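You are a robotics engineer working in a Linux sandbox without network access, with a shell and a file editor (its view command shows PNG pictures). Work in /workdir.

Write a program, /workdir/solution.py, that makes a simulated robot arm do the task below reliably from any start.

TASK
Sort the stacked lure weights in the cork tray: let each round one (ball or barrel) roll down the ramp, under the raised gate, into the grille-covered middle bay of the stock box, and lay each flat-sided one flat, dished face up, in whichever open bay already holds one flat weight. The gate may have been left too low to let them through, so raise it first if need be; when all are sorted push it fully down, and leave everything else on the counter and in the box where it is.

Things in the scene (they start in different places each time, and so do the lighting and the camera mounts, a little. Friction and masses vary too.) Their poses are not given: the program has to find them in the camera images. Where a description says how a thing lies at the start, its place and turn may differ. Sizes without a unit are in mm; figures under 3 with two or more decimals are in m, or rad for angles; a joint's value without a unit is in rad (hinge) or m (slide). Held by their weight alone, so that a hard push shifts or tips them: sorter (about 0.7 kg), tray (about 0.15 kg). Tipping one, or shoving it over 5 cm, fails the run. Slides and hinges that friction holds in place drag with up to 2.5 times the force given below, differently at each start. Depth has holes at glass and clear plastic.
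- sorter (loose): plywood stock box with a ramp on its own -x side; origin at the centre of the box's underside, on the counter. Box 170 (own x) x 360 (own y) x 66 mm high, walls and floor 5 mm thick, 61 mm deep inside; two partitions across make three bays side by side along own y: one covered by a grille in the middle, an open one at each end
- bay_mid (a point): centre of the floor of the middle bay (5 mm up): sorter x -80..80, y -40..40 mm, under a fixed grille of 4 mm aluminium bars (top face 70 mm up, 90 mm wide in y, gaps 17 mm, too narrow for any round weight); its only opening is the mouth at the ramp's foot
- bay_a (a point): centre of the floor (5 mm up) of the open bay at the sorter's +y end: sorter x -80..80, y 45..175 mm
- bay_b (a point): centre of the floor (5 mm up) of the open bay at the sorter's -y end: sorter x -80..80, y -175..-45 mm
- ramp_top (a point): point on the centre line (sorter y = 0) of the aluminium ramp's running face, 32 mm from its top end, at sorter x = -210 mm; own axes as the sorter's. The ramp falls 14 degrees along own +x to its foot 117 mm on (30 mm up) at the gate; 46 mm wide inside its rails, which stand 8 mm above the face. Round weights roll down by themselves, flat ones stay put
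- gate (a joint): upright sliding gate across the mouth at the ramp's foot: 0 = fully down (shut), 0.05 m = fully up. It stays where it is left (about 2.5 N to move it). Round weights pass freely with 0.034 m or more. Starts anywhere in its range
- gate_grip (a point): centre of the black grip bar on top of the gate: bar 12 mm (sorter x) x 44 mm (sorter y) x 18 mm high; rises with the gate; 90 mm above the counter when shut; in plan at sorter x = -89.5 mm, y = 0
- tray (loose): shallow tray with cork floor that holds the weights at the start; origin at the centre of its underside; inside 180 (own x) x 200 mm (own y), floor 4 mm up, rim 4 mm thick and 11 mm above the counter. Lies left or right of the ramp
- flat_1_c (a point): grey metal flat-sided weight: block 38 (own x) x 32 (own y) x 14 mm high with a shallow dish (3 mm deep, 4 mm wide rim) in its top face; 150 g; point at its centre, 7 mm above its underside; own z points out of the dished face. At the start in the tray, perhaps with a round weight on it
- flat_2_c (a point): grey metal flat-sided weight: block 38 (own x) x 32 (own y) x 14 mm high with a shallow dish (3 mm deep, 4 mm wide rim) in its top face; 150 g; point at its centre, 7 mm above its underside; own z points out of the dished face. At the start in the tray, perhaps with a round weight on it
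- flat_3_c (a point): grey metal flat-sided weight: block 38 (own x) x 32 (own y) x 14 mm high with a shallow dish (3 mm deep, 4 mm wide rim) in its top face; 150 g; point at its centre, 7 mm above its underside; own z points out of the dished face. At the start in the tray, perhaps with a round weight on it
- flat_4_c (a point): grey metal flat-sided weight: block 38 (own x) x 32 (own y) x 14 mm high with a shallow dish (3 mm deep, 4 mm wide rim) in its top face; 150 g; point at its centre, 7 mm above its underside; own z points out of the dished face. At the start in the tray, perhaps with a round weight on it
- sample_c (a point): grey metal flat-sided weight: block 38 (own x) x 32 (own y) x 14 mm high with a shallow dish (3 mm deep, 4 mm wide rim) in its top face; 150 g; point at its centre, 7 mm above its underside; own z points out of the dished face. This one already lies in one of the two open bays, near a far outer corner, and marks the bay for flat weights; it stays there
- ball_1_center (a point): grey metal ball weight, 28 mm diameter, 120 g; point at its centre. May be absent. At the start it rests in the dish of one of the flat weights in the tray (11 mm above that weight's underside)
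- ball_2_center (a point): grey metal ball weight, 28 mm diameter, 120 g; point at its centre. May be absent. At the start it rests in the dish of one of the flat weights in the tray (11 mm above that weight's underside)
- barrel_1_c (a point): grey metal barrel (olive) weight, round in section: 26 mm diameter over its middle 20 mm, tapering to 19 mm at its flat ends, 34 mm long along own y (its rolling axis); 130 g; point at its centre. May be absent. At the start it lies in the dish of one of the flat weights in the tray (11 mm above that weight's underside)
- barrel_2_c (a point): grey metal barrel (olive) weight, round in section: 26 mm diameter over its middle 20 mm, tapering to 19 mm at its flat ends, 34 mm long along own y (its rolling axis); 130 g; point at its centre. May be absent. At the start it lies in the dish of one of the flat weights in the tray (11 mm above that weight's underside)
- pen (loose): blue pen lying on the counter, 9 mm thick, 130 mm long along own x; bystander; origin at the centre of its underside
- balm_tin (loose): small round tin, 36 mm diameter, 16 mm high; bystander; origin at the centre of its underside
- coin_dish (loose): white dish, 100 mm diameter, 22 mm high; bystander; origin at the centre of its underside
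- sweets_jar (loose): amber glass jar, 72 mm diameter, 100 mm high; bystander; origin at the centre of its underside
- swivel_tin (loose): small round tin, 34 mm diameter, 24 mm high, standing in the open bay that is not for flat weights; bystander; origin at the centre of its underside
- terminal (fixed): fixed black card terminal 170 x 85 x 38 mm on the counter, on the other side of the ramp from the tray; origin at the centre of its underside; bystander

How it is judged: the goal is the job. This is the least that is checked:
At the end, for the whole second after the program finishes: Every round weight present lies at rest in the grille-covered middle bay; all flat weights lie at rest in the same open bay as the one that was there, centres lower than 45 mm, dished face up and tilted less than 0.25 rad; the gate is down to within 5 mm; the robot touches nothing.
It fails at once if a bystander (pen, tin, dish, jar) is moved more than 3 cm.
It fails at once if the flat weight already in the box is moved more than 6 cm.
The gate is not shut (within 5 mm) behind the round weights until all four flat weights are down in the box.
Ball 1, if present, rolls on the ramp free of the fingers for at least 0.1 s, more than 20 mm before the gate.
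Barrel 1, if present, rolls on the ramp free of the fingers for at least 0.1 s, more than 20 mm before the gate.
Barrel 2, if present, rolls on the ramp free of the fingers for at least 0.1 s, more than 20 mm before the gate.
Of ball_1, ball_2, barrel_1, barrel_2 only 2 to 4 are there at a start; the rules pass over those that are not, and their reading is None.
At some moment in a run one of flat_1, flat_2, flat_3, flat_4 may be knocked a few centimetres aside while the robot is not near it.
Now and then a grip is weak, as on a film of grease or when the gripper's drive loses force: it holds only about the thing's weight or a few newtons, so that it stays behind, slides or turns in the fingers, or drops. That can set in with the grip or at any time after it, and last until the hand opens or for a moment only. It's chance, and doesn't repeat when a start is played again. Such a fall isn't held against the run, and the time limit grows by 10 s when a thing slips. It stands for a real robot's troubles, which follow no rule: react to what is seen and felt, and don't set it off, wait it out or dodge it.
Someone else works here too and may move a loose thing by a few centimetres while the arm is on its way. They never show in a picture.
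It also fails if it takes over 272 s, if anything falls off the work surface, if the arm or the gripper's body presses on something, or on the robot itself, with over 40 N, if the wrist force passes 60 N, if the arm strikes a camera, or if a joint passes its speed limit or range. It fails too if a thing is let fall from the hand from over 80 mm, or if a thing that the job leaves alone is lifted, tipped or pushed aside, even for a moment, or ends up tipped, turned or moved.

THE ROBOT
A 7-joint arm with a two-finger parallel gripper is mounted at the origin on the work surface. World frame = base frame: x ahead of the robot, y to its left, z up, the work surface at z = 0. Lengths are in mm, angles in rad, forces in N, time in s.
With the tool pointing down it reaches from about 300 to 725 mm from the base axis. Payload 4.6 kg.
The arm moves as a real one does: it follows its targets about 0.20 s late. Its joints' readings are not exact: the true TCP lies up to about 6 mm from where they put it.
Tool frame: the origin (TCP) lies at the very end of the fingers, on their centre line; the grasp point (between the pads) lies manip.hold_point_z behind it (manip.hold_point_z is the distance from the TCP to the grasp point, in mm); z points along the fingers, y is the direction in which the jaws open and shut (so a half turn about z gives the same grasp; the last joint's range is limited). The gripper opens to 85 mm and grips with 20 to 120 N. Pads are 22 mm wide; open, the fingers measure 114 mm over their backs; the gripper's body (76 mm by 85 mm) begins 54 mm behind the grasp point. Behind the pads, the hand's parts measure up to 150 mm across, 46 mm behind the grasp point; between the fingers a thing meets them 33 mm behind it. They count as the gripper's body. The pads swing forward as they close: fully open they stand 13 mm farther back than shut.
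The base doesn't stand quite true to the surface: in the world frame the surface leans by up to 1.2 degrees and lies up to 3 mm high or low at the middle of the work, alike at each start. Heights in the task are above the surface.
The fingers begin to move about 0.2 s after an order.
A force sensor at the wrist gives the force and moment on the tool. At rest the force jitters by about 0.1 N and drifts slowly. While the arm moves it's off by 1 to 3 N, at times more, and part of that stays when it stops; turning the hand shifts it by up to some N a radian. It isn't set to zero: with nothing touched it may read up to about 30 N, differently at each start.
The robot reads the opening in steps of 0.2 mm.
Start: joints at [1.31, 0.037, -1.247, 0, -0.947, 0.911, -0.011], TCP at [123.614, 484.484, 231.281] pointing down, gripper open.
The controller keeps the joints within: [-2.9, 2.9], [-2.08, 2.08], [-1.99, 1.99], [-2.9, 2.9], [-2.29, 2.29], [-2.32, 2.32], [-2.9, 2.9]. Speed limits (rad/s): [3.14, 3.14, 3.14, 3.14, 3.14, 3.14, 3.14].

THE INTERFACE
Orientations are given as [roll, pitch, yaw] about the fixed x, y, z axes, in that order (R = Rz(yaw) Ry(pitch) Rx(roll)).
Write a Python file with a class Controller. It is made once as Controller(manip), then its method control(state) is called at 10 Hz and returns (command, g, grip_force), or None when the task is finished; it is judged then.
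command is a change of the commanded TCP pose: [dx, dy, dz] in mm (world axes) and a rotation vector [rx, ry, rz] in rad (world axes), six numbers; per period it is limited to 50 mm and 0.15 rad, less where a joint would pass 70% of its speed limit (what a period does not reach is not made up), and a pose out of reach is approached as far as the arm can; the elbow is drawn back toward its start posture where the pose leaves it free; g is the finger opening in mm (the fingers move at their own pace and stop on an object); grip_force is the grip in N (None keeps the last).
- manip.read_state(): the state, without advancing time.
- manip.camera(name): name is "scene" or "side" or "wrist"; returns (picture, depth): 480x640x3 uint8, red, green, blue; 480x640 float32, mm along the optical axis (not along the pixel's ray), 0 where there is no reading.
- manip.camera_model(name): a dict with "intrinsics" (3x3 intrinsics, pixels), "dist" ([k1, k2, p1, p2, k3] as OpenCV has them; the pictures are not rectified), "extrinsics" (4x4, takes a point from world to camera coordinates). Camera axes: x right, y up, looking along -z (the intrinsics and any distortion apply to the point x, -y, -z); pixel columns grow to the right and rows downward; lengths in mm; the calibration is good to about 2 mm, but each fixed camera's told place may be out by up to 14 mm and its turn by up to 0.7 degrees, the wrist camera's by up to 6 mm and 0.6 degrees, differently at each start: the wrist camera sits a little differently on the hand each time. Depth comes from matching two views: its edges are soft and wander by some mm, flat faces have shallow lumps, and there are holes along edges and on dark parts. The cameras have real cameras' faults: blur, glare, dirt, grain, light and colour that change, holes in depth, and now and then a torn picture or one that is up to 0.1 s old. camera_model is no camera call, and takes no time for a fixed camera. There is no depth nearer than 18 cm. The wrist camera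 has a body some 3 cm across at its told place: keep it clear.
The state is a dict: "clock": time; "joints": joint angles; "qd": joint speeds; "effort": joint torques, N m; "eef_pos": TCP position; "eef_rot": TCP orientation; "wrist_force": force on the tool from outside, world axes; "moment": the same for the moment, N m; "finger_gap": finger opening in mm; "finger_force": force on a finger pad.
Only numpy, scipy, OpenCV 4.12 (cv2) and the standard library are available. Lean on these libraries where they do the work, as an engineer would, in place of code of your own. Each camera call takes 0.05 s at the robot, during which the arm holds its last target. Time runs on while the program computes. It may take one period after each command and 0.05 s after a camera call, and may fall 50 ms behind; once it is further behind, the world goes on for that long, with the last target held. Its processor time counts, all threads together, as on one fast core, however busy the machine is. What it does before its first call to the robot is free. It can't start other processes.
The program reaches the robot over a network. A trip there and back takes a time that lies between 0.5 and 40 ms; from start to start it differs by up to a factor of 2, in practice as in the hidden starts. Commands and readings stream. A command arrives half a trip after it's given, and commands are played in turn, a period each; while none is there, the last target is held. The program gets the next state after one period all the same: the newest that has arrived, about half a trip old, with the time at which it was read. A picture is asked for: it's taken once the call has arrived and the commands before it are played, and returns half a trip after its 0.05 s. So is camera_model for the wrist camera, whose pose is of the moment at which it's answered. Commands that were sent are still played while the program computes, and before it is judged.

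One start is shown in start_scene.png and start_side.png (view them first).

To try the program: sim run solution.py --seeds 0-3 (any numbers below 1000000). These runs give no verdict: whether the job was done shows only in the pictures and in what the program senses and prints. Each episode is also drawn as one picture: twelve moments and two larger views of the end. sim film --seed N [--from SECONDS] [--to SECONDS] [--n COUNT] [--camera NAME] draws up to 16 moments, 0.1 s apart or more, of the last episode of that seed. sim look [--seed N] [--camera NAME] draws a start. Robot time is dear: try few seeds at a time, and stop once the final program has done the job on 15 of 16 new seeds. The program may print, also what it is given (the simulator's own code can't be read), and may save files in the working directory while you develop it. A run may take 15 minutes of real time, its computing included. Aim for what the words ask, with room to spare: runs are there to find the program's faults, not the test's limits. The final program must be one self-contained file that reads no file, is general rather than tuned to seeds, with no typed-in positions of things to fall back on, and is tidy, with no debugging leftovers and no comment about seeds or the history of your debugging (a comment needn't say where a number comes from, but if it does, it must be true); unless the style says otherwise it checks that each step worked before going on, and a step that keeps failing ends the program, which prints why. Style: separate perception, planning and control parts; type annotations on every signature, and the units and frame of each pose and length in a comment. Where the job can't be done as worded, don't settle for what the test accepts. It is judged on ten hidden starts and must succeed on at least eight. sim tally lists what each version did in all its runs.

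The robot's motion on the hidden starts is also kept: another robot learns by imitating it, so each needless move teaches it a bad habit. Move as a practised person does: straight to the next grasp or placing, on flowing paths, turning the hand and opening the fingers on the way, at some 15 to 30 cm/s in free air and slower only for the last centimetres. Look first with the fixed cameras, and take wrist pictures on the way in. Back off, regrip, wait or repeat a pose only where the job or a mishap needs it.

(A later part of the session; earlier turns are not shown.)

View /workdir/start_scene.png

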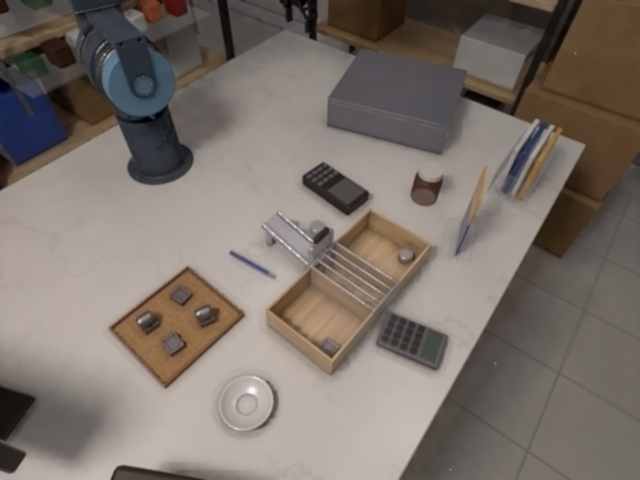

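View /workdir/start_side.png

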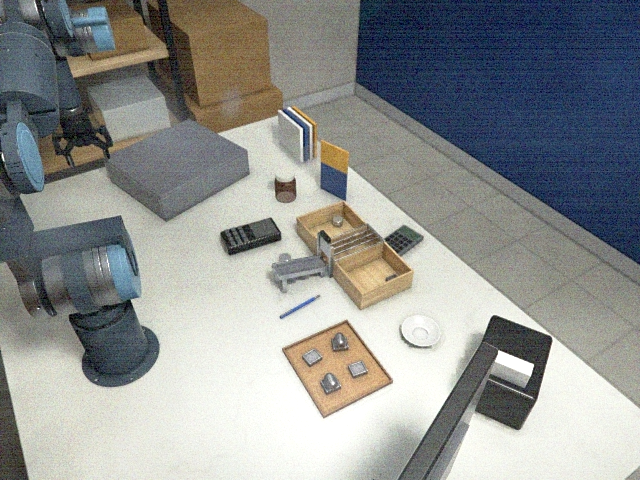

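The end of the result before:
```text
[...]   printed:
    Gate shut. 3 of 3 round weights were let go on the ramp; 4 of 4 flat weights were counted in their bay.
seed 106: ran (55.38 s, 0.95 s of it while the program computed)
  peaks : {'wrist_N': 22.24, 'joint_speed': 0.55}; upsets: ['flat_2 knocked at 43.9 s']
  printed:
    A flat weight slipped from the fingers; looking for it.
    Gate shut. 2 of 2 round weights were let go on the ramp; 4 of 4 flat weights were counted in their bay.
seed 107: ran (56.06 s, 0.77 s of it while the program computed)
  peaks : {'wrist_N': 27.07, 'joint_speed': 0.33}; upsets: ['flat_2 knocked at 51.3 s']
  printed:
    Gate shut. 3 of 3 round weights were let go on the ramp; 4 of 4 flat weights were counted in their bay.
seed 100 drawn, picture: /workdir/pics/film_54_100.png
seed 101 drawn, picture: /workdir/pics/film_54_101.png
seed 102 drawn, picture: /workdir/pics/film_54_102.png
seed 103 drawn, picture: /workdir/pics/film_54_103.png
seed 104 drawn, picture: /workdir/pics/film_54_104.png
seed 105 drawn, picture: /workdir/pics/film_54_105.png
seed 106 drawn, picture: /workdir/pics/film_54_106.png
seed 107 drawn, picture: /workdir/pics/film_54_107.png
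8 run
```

```bash
cd /workdir; ls -la solution.py pics | tail -30; python3 -c "
import cv2
im=cv2.imread('pics/film_54_100.png');print(im.shape)"; md5sum solution.py
```

View /workdir/pics/film_54_100.png

```text
-rw-r--r-- 1 agent agent 1965570 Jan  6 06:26 film_35_6.png
-rw-r--r-- 1 agent agent 1923177 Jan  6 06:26 film_35_7.png
-rw-r--r-- 1 agent agent 1929458 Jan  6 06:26 film_35_8.png
-rw-r--r-- 1 agent agent 1998099 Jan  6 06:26 film_35_9.png
-rw-r--r-- 1 agent agent 1939276 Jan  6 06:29 film_37_4.png
-rw-r--r-- 1 agent agent 2015477 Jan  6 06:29 film_37_5.png
-rw-r--r-- 1 agent agent 1910904 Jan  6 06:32 film_41_10.png
-rw-r--r-- 1 agent agent 1949930 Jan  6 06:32 film_41_11.png
-rw-r--r-- 1 agent agent 1906459 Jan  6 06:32 film_41_8.png
-rw-r--r-- 1 agent agent 1964051 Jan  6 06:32 film_41_9.png
-rw-r--r-- 1 agent agent 1986183 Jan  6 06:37 film_42_9.png
-rw-r--r-- 1 agent agent 1843495 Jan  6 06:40 film_46_14.png
-rw-r--r-- 1 agent agent 1872081 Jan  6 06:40 film_46_15.png
-rw-r--r-- 1 agent agent 1921907 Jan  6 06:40 film_46_16.png
-rw-r--r-- 1 agent agent 1965094 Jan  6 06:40 film_46_17.png
-rw-r--r-- 1 agent agent 1987623 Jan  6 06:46 film_54_100.png
-rw-r--r-- 1 agent agent 1965115 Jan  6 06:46 film_54_101.png
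-rw-r--r-- 1 agent agent 1945567 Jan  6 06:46 film_54_102.png
-rw-r--r-- 1 agent agent 1970840 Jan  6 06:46 film_54_103.png
-rw-r--r-- 1 agent agent 1935454 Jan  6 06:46 film_54_104.png
-rw-r--r-- 1 agent agent 1941881 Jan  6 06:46 film_54_105.png
-rw-r--r-- 1 agent agent 1994755 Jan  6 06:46 film_54_106.png
-rw-r--r-- 1 agent agent 1991270 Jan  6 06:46 film_54_107.png
-rw-r--r-- 1 agent agent  320220 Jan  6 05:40 look_1.png
-rw-r--r-- 1 agent agent  321138 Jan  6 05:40 look_2.png
-rw-r--r-- 1 agent agent  319590 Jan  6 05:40 look_3.png
-rw-r--r-- 1 agent agent  337783 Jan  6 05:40 look_4.png
-rw-r--r-- 1 agent agent 1075193 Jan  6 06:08 part_0_1.png
-rw-r--r-- 1 agent agent 1527080 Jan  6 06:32 part_1_9.png
-rw-r--r-- 1 agent agent 1125674 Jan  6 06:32 part_2_9.png
(1125, 1200, 3)
383fc69d538ac69389e825c3f59661af  solution.py
```

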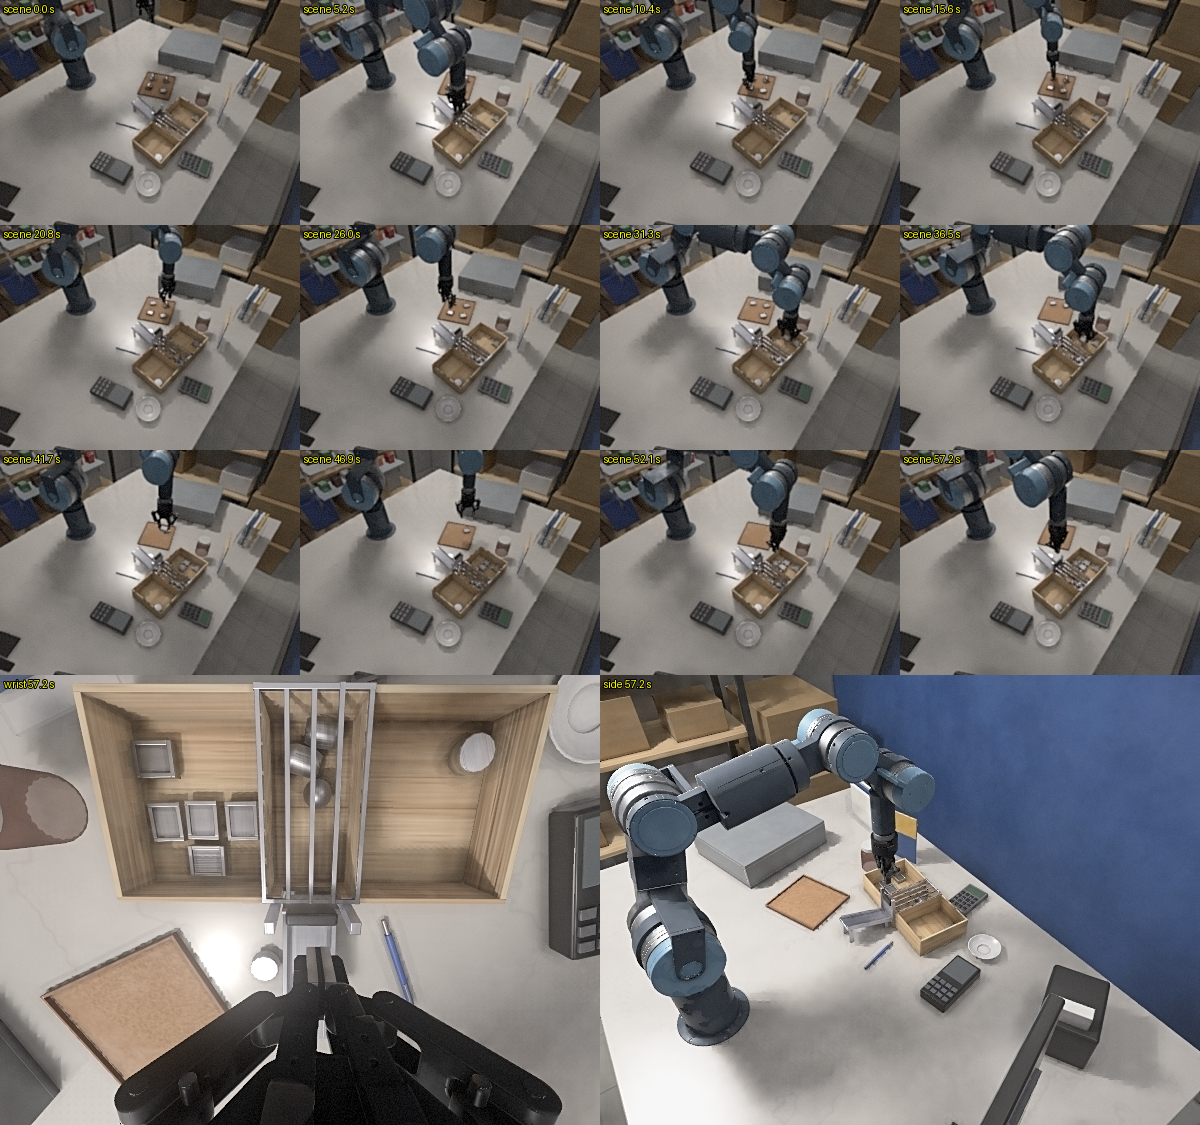

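```bash
cd /workdir; cat > mont.py <<'E'
import cv2,sys,numpy as np,glob
a,b=int(sys.argv[1]),int(sys.argv[2])
t=[]
for s in range(a,b+1):
    f=sorted(glob.glob(f'pics/film_*_{s}.png'))[-1]
    im=cv2.imread(f)[675:1125,:600].copy()
    cv2.putText(im,str(s),(10,440),0,1,(0,255,255),2);t.append(im)
while len(t)%2:t.append(t[0]*0)
cv2.imwrite(sys.argv[3],np.vstack([np.hstack(t[i:i+2]) for i in range(0,len(t),2)]))
E
python3 mont.py 101 104 m1.png; python3 mont.py 105 107 m2.png
```

View /workdir/m1.png

View /workdir/m2.png

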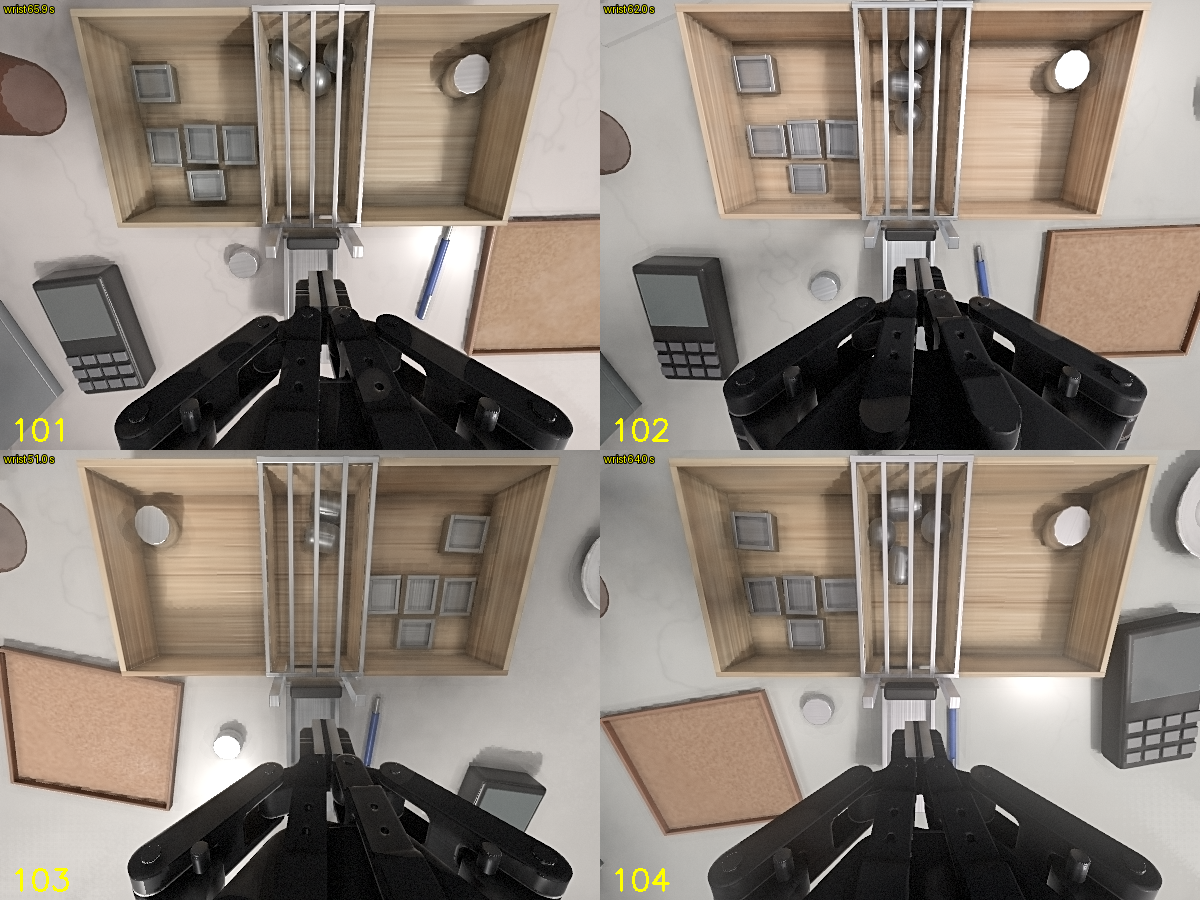

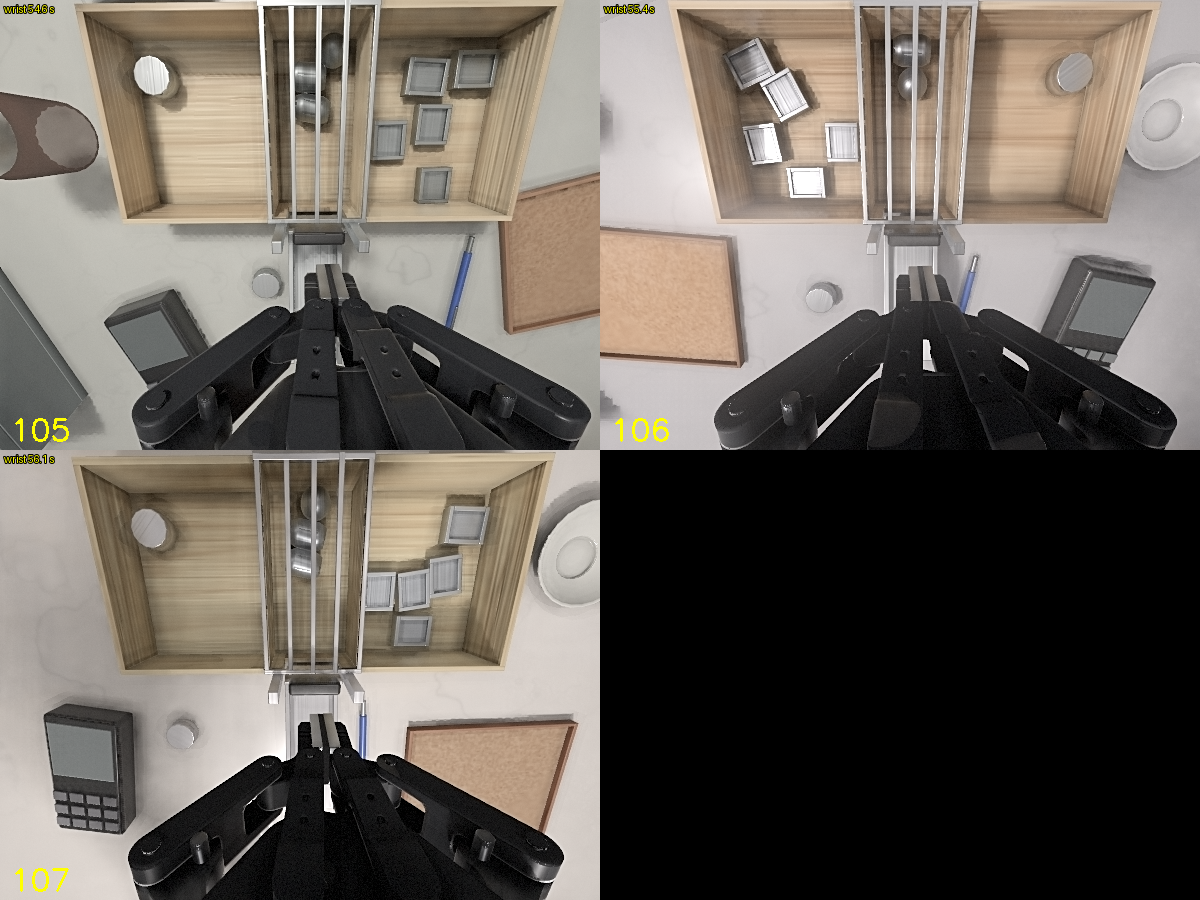

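```bash
cd /workdir; sim film --seed 106 --from 20 --to 55 --n 16 --camera wrist; sim tally | tail -30; ls data | tail -20
```

```text
picture: /workdir/pics/part_3_106.png
versions 1-2: 12 runs
version 3, explore.py: 1 runs, on seeds 0; peak wrist force 30 N, highest fall 0 mm, largest shift of a thing to be left alone 0 mm
version 4, dev.py: 1 runs, on seeds 5; peak wrist force 21 N, highest fall 39 mm, largest shift of a thing to be left alone 2 mm
version 5, dev.py: 1 runs, on seeds 5; peak wrist force 22 N, highest fall 39 mm, largest shift of a thing to be left alone 1 mm
version 6, dev.py: 4 runs, on seeds 0-3; peak wrist force 46 N, highest fall 49 mm, largest shift of a thing to be left alone 2 mm
version 7, dev.py: 4 runs, on seeds 1-4; peak wrist force 23 N, highest fall 33 mm, largest shift of a thing to be left alone 1 mm
version 8, dev.py: 4 runs, on seeds 2-5; peak wrist force 24 N, highest fall 53 mm, largest shift of a thing to be left alone 3 mm
version 9, dev.py: 8 runs, on seeds 6-13; peak wrist force 28 N, highest fall 54 mm, largest shift of a thing to be left alone 3 mm
version 10, devd.py: 2 runs, on seeds 4-5; peak wrist force 23 N, highest fall 56 mm, largest shift of a thing to be left alone 4 mm
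version 11, devd.py: 4 runs, on seeds 8-11; peak wrist force 62 N, highest fall 96 mm, largest shift of a thing to be left alone 40 mm
version 12, devd.py: 1 runs, on seeds 9; peak wrist force 22 N, highest fall 96 mm, largest shift of a thing to be left alone 1 mm
version 13, dev.py: 4 runs, on seeds 14-17; peak wrist force 25 N, highest fall 49 mm, largest shift of a thing to be left alone 2 mm
version 14, solution.py as it stands: 8 runs, on seeds 100-107; peak wrist force 27 N, highest fall 51 mm, largest shift of a thing to be left alone 6 mm
r1697796.pkl
r1697796.txt
r1698291.pkl
r1698291.txt
r1714622.pkl
r1714622.txt
r1714693.pkl
r1714693.txt
r1715493.pkl
r1715493.txt
r1745742.pkl
r1745742.txt
r1759081.pkl
r1759081.txt
r1759789.pkl
r1759789.txt
r1760631.pkl
r1760631.txt
r1761815.pkl
r1761815.txt
```

View /workdir/pics/part_3_106.png

```bash
cd /workdir; cat b_plan.py; wc -l *.py
```

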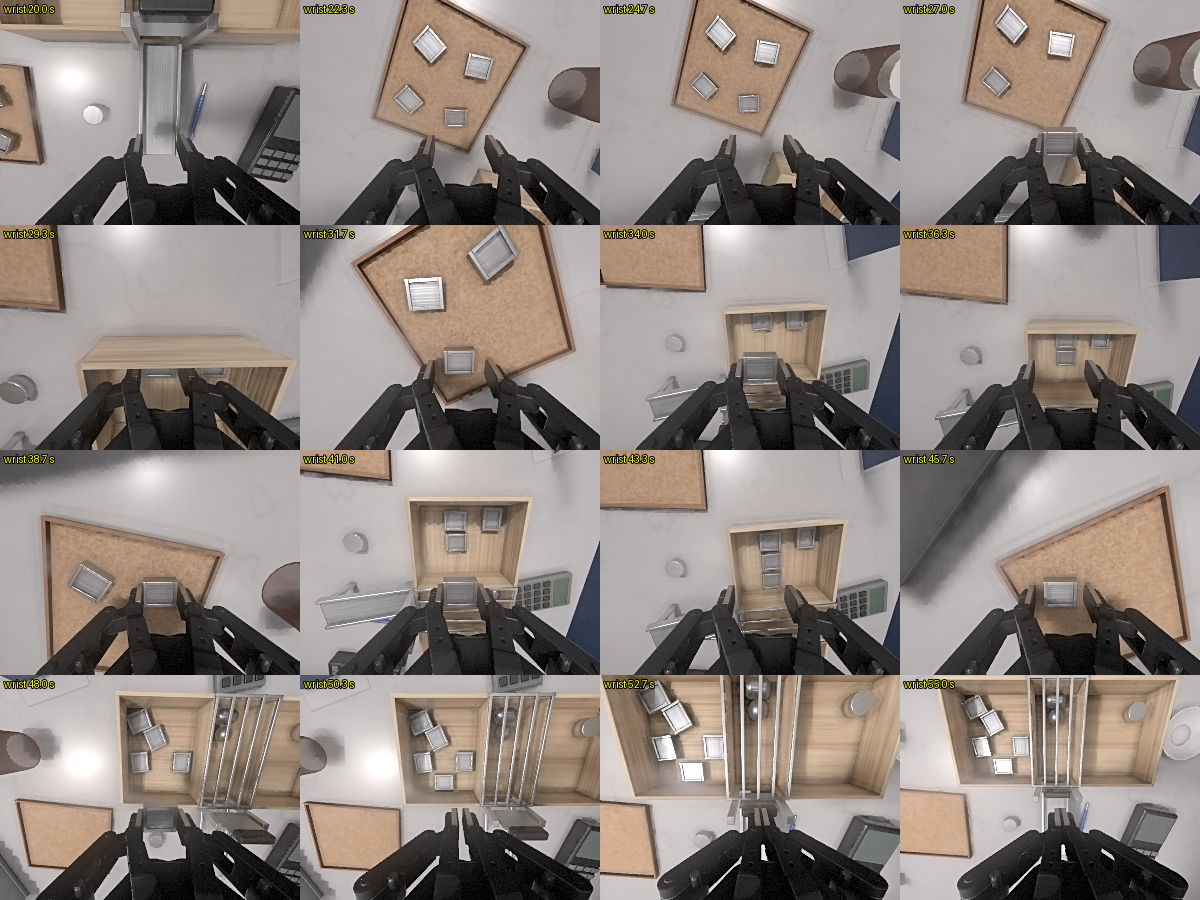

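```text

# ======================================================================================
# Planning
# ======================================================================================

PERIOD = 0.1                            # s
SPEED, TURN_SPEED = 190.0, 0.85         # mean speeds of a stroke in free air, mm/s and rad/s
SINK_SPEED = 105.0                      # mean speed of the final descent, mm/s
LOW_FLIGHT = 62.0                       # h that takes the fingertips over a pile in the tray, mm
ROOM = 4.0                              # side clearance that counts as ample, mm
DROP = 2.0                              # a flat weight is let go this far above the floor, mm
RELEASE_X = -205.0                      # where round weights are let go, mm, sorter frame
GATE_VIEW = 198.0                       # h from which the wrist camera has depth on a raised gate, mm

# Places for flat weights, in order: x and outward y from the bay's centre (mm, sorter axes), and
# the direction of the jaws (rad from sorter x). The hand fits into a bay only near its middle.
SLOTS = ((-16.0, 38.0, 0.0), (-14.0, 0.0, 0.0), (-14.0, -38.0, 0.0), (-55.0, 0.0, np.pi / 2))
Spot = tuple[float, float, float, float, float]     # as a slot, then the h laid on and the drop to it, mm


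@dataclass
class Goal:
    """Where the hand is to go down to."""
    xy: Array       # mm, map frame
    tip: float      # h of the fingertips, mm
    yaw: float      # of the hand, rad, world frame; the jaws travel at right angles to it
    hover: float    # h from which the wrist camera sees the place well, mm
    width: float    # of what is or will be between the fingers, mm
    gap: float      # finger opening just before the grasp or after the release, mm
    rough: bool = False     # known too poorly to go down without an earlier look


@dataclass
class Load:
    """What the hand holds."""
    kind: str
    width: float    # between the pads, mm
    below: float    # how far it hangs below the fingertips, mm
    shift: float    # of its centre from the TCP along tool x, mm
    slid: bool = False      # the grip was felt to give, so it may hang lower
    sag: float = 0.0        # allowed for that, mm


def tip_setback(gap: float) -> float:
    """How far (mm) the fingertips stand behind the TCP at a finger opening (mm): the pads swing."""
    return 57.5 - float(np.sqrt(57.5 ** 2 - (gap / 2 - 5.7) ** 2))


def hand_clearance(obstacles: Array, xy: Array, yaw: float, tip: float, gap: float) -> float:
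    """Least distance in plan (mm) from obstacle points (map frame) to the hand with its tips at h = tip."""
    obstacles = obstacles[obstacles[:, 2] > tip - 1.5]
    if not len(obstacles):
        return np.inf
    p, rise = (obstacles[:, :2] - xy) @ turn(yaw), obstacles[:, 2] - tip
    half_x = np.interp(rise, [36, 45, 68, 72], [PAD_HALF, 20, 20, 38])
    half_y = gap / 2 + np.interp(rise, [0, 5, 36, 50, 95], [8, 15, 15, 33, 45])
    camera = box_distance(p[rise > 120] - [84, 0], 18, 28)
    return float(min(box_distance(p, half_x, half_y).min(), camera.min(initial=np.inf)))


def nearest_yaw(yaw: float, period: float, now: float, xy: Array) -> float:
    """Of yaw + k period (rad), the one nearest `now` that the last joint reaches at a map point."""
    bearing = np.arctan2(xy[1], xy[0])
    options = yaw + period * np.arange(-8, 9)
    options = options[np.abs(options - bearing) < 2.7]
    return float(options[np.abs(options - now).argmin()])


def plan_grasp(weight: Weight, obstacles: Array, now: float, sorter: Sorter, after: float) -> tuple[Goal, float]:
    """The grasp with room round it and least turning of the hand, from yaw `now` and on to yaw `after`.

    Also returns its clearance (mm).
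    """
    if weight.kind == "flat":
        sides = [(weight.yaw + np.pi / 2, 38.0, 0.0), (weight.yaw, 32.0, 2.0)]    # hand yaw, width, cost
        tips = [(weight.top - 10.5, 0.0), (weight.top - 5.0, 4.0)]
    else:
        sides = ([(weight.yaw + np.pi / 2, 34.0, 0.0), (weight.yaw, 26.0, 3.0)] if weight.kind == "barrel" else
                 [(sorter.yaw + k * np.pi / 12, 28.0, 0.0) for k in range(12)])
        tips = [(weight.top - HEIGHT[weight.kind] / 2 - 6.5, 0.0)]
    obstacles = obstacles[np.linalg.norm(obstacles[:, :2] - weight.xy, axis=1) < 115]
    options = []
    for yaw, width, side_cost in sides:
        yaw = nearest_yaw(yaw, np.pi, (now + after) / 2, weight.xy)
        cost = side_cost + 0.5 * abs(yaw - now) + 0.6 * abs(yaw - after)
        options += [(cost + tip_cost + gap_cost + abs(shift) / 3, yaw, width, tip, width + spare, shift)
                    for tip, tip_cost in tips for spare, gap_cost in ((20.0, 0.0), (10.0, 0.8), (6.0, 2.0))
                    for shift in (0.0, -6.0, 6.0)]
    best, best_cost = None, np.inf
    for cost, yaw, width, tip, gap, shift in sorted(options):
        if cost >= best_cost:
            break
        xy = weight.xy + turn(yaw) @ [shift, 0]
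        room = hand_clearance(obstacles, xy, yaw, tip, gap)
        cost += max(0.0, 3.0 - room) * 2 + (20 if room < 0.5 else 0)
        if cost < best_cost:
            best_cost = cost
            best = Goal(xy, tip, yaw, max(112.0, weight.top + 70), width, gap, weight.error > SHARP), room
    return best


def plan_ramp(load: Load, sorter: Sorter, now: float, rough: bool) -> Goal:
    """Where to let a round weight go: fingertips just over the rails, a barrel's axis across the ramp."""
    xy = sorter.place((RELEASE_X, 0.0))
    if load.kind == "barrel":
        yaw = nearest_yaw(sorter.yaw + (0 if load.width > 30 else np.pi / 2), np.pi, now, xy)
    else:
        yaw = nearest_yaw(sorter.yaw, np.pi / 2, now, xy)
    tip = ramp_face(RELEASE_X - PAD_HALF) + RAIL_H + 2.0
    return Goal(xy - turn(yaw) @ [load.shift, 0], tip, yaw, 135.0, load.width, load.width + 14, rough)


def plan_bay(load: Load, sorter: Sorter, side: int, things: list[Weight], fixed: Array,
             chosen: Spot | None) -> tuple[Goal, Spot]:
    """Where to lay a flat weight, among `things` in the bay and `fixed` obstacle points (map frame).

    That is the spot already chosen while it is free, else the first free slot, else a free spot on
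    the floor, else one that the fingers reach from just above the others, else on top of another.
    The camera is turned to the bay's far or outer side, where the weights laid before lie.
    """
    obstacles = np.vstack([fixed[sorter.in_bay(fixed[:, :2], side, -110.0)]] + [w.outline() for w in things])
    gap, across = load.width + 6, 70.0 - load.width

    def option(spot: Spot) -> tuple[float, Goal, Spot]:
        """Clearance (mm) and goal for laying it at a spot."""
        x, y, jaws, floor, drop = spot
        centre = sorter.place((x, side * (BAY_Y + y)))
        yaw = sorter.yaw + side * (np.pi / 2 - jaws)
        goal = Goal(centre - turn(yaw) @ [load.shift, 0], floor + load.below + drop, yaw, 135.0, load.width, gap)
        higher = obstacles[obstacles[:, 2] > floor + 2]
        room = box_distance((higher[:, :2] - centre) @ turn(yaw), across / 2, load.width / 2).min()
        if room < 0 or any(np.linalg.norm(w.xy - centre) < 20 and w.top > floor + 2 for w in things):
            return 0.0, goal, spot
        return min(room, hand_clearance(obstacles, goal.xy, yaw, goal.tip, gap), ROOM), goal, spot

    groups = [([chosen] if chosen else [], 1.0)]        # spots, and the clearance they need
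    groups += [([(x + dx, y + dy, jaws, WALL, DROP) for dx in (0, -2, -4) for dy in (0, 2, -2, 4, -4)], 2.0)
               for x, y, jaws in SLOTS]
    groups += [([(x, y, 0.0, WALL, drop) for x in range(-24, 25, 8) for y in range(-40, 41, 8)]
                + [(x, y, np.pi / 2, WALL, drop) for x in range(-56, 57, 8) for y in (0, -4, 4, -8, 8)], 2.5)
               for drop in (DROP, HEIGHT["flat"] - load.below + 2.5)]
    groups.append(([(sorter.local(w.xy)[0], side * sorter.local(w.xy)[1] - BAY_Y, jaws, w.top, DROP)
                    for w in things if w.kind == "flat" and w.top < WALL + 18 for jaws in (0.0, np.pi / 2)], 2.5))
    for spots, need in groups:
        room, goal, spot = max(map(option, spots), key=lambda o: o[0], default=(0.0, None, None))
        if room > need:
            return goal, spot
    raise Failure("no room left in the bay for a flat weight")


def ease(share: Array | float) -> Array | float:
    """Share of a stroke's way done at a share of its time."""
    return 0.5 - 0.5 * np.cos(np.pi * np.clip(share, 0, 1))


class Motion:
    """The commanded hand pose as a sum of smooth strokes, which may overlap in time."""

    def __init__(self, pose: Array) -> None:
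        self.pose = pose                                    # commanded [x, y, z, yaw], mm and rad, world frame
        self.time = 0.0                                     # s of commands given
        self.strokes: list[tuple[Array, float, float]] = []  # change of pose, start time, duration

    def add(self, change: Array | list[float], delay: float, duration: float) -> None:
        """Add a change of pose (mm, rad) that starts in `delay` s and takes `duration` s."""
        self.strokes.append((np.asarray(change, float), self.time + delay, duration))

    def goal(self) -> Array:
        """The pose once all strokes are done."""
        return self.pose + sum(c * (1 - ease((self.time - t) / d)) for c, t, d in self.strokes)

    def halt(self) -> None:
        """Drop what is left of all strokes."""
        self.strokes = []

    def step(self) -> Array:
        """Advance one period; returns the change of pose."""
        before, self.time = self.time, self.time + PERIOD
        change = np.zeros(4)
        for whole, start, duration in self.strokes:
            change += whole * (ease((self.time - start) / duration) - ease((before - start) / duration))
        self.strokes = [(c, t, d) for c, t, d in self.strokes if t + d > self.time + 0.02]
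        self.pose = self.pose + change
        return change


def lift_time(height: float) -> float:
    """Duration (s) of a vertical stroke (mm) in free air."""
    return 0.3 + abs(height) / 240


def plan_flight(motion: Motion, end: Array, obstacles: Array, counter: float) -> tuple[float, float, float]:
    """Add the strokes of an arc over the obstacles (map frame) that ends at hand pose `end`.

    `counter` is the counter's world z (mm). Returns, in s from now, when the sideways stroke
    starts, how long it takes, and when a descent from `end` may begin.
    """
    start = motion.pose
    way = end - start
    shares = np.linspace(0, 1, 25)
    distance = np.linalg.norm(obstacles[:, :2] - (start[:2] + shares[:, None] * way[:2])[:, None], axis=2)
    floor = np.where(distance < 85, obstacles[:, 2] + np.where(distance < 50, 20, -20), 0)
    floor = floor.max(axis=1, initial=LOW_FLIGHT) + counter
    sweep = np.linalg.norm(way[:2]) + 45 * abs(way[3])
    cruise = max(floor.max(), end[2]) if sweep > 12 else end[2]
    duration = max(np.linalg.norm(way[:2]) / SPEED, abs(way[3]) / TURN_SPEED, 0.3 + min(sweep / 150, 0.5))
    times = np.arange(0, duration, 0.025)
    done = ease(times / duration)
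    needed = np.where((done * sweep > 2) & ((1 - done) * sweep > 2), np.interp(done, shares, floor), -np.inf)
    up, down = cruise - start[2], end[2] - cruise
    up_time, down_time = lift_time(up) if up > 0 else max(lift_time(up), 0.6 * duration), lift_time(down) + 0.2
    delay = next((d for d in np.arange(0, up_time, 0.05)
                  if (start[2] + up * ease((times + d) / up_time) >= needed - 3).all()), up_time)
    sink = next((t for t in np.arange(max(duration - down_time, 0), duration, 0.05)
                 if (cruise + down * ease((times - t) / down_time) >= needed - 3).all()), duration)
    motion.add([0, 0, up, 0], 0.0, up_time)
    motion.add(way * [1, 1, 0, 1], delay, duration)
    ready = max(delay + duration - 0.2, up_time - 0.1)
    if down < -1:
        motion.add([0, 0, down, 0], delay + sink, down_time)
        ready = max(ready, delay + sink + down_time - 0.3)
    return delay, duration, ready

   808 a_perc.py
   223 b_plan.py
   452 c_ctrl.py
    64 dbg.py
  1547 dev.py
  1530 devd.py
    13 drop.py
     5 ed.py
     7 ends.py
    50 explore.py
    13 grab.py
     9 mont.py
    43 p1.py
    15 p2.py
     9 prof.py
    16 rp.py
     9 sm.py
  1483 solution.py
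    26 t1.py
    21 t2.py
    19 t3.py
    10 t4.py
    23 t5.py
    20 t6.py
    16 u.py
    12 v1.py
    15 v2.py
    10 v3.py
    37 v4.py
  6505 total
```

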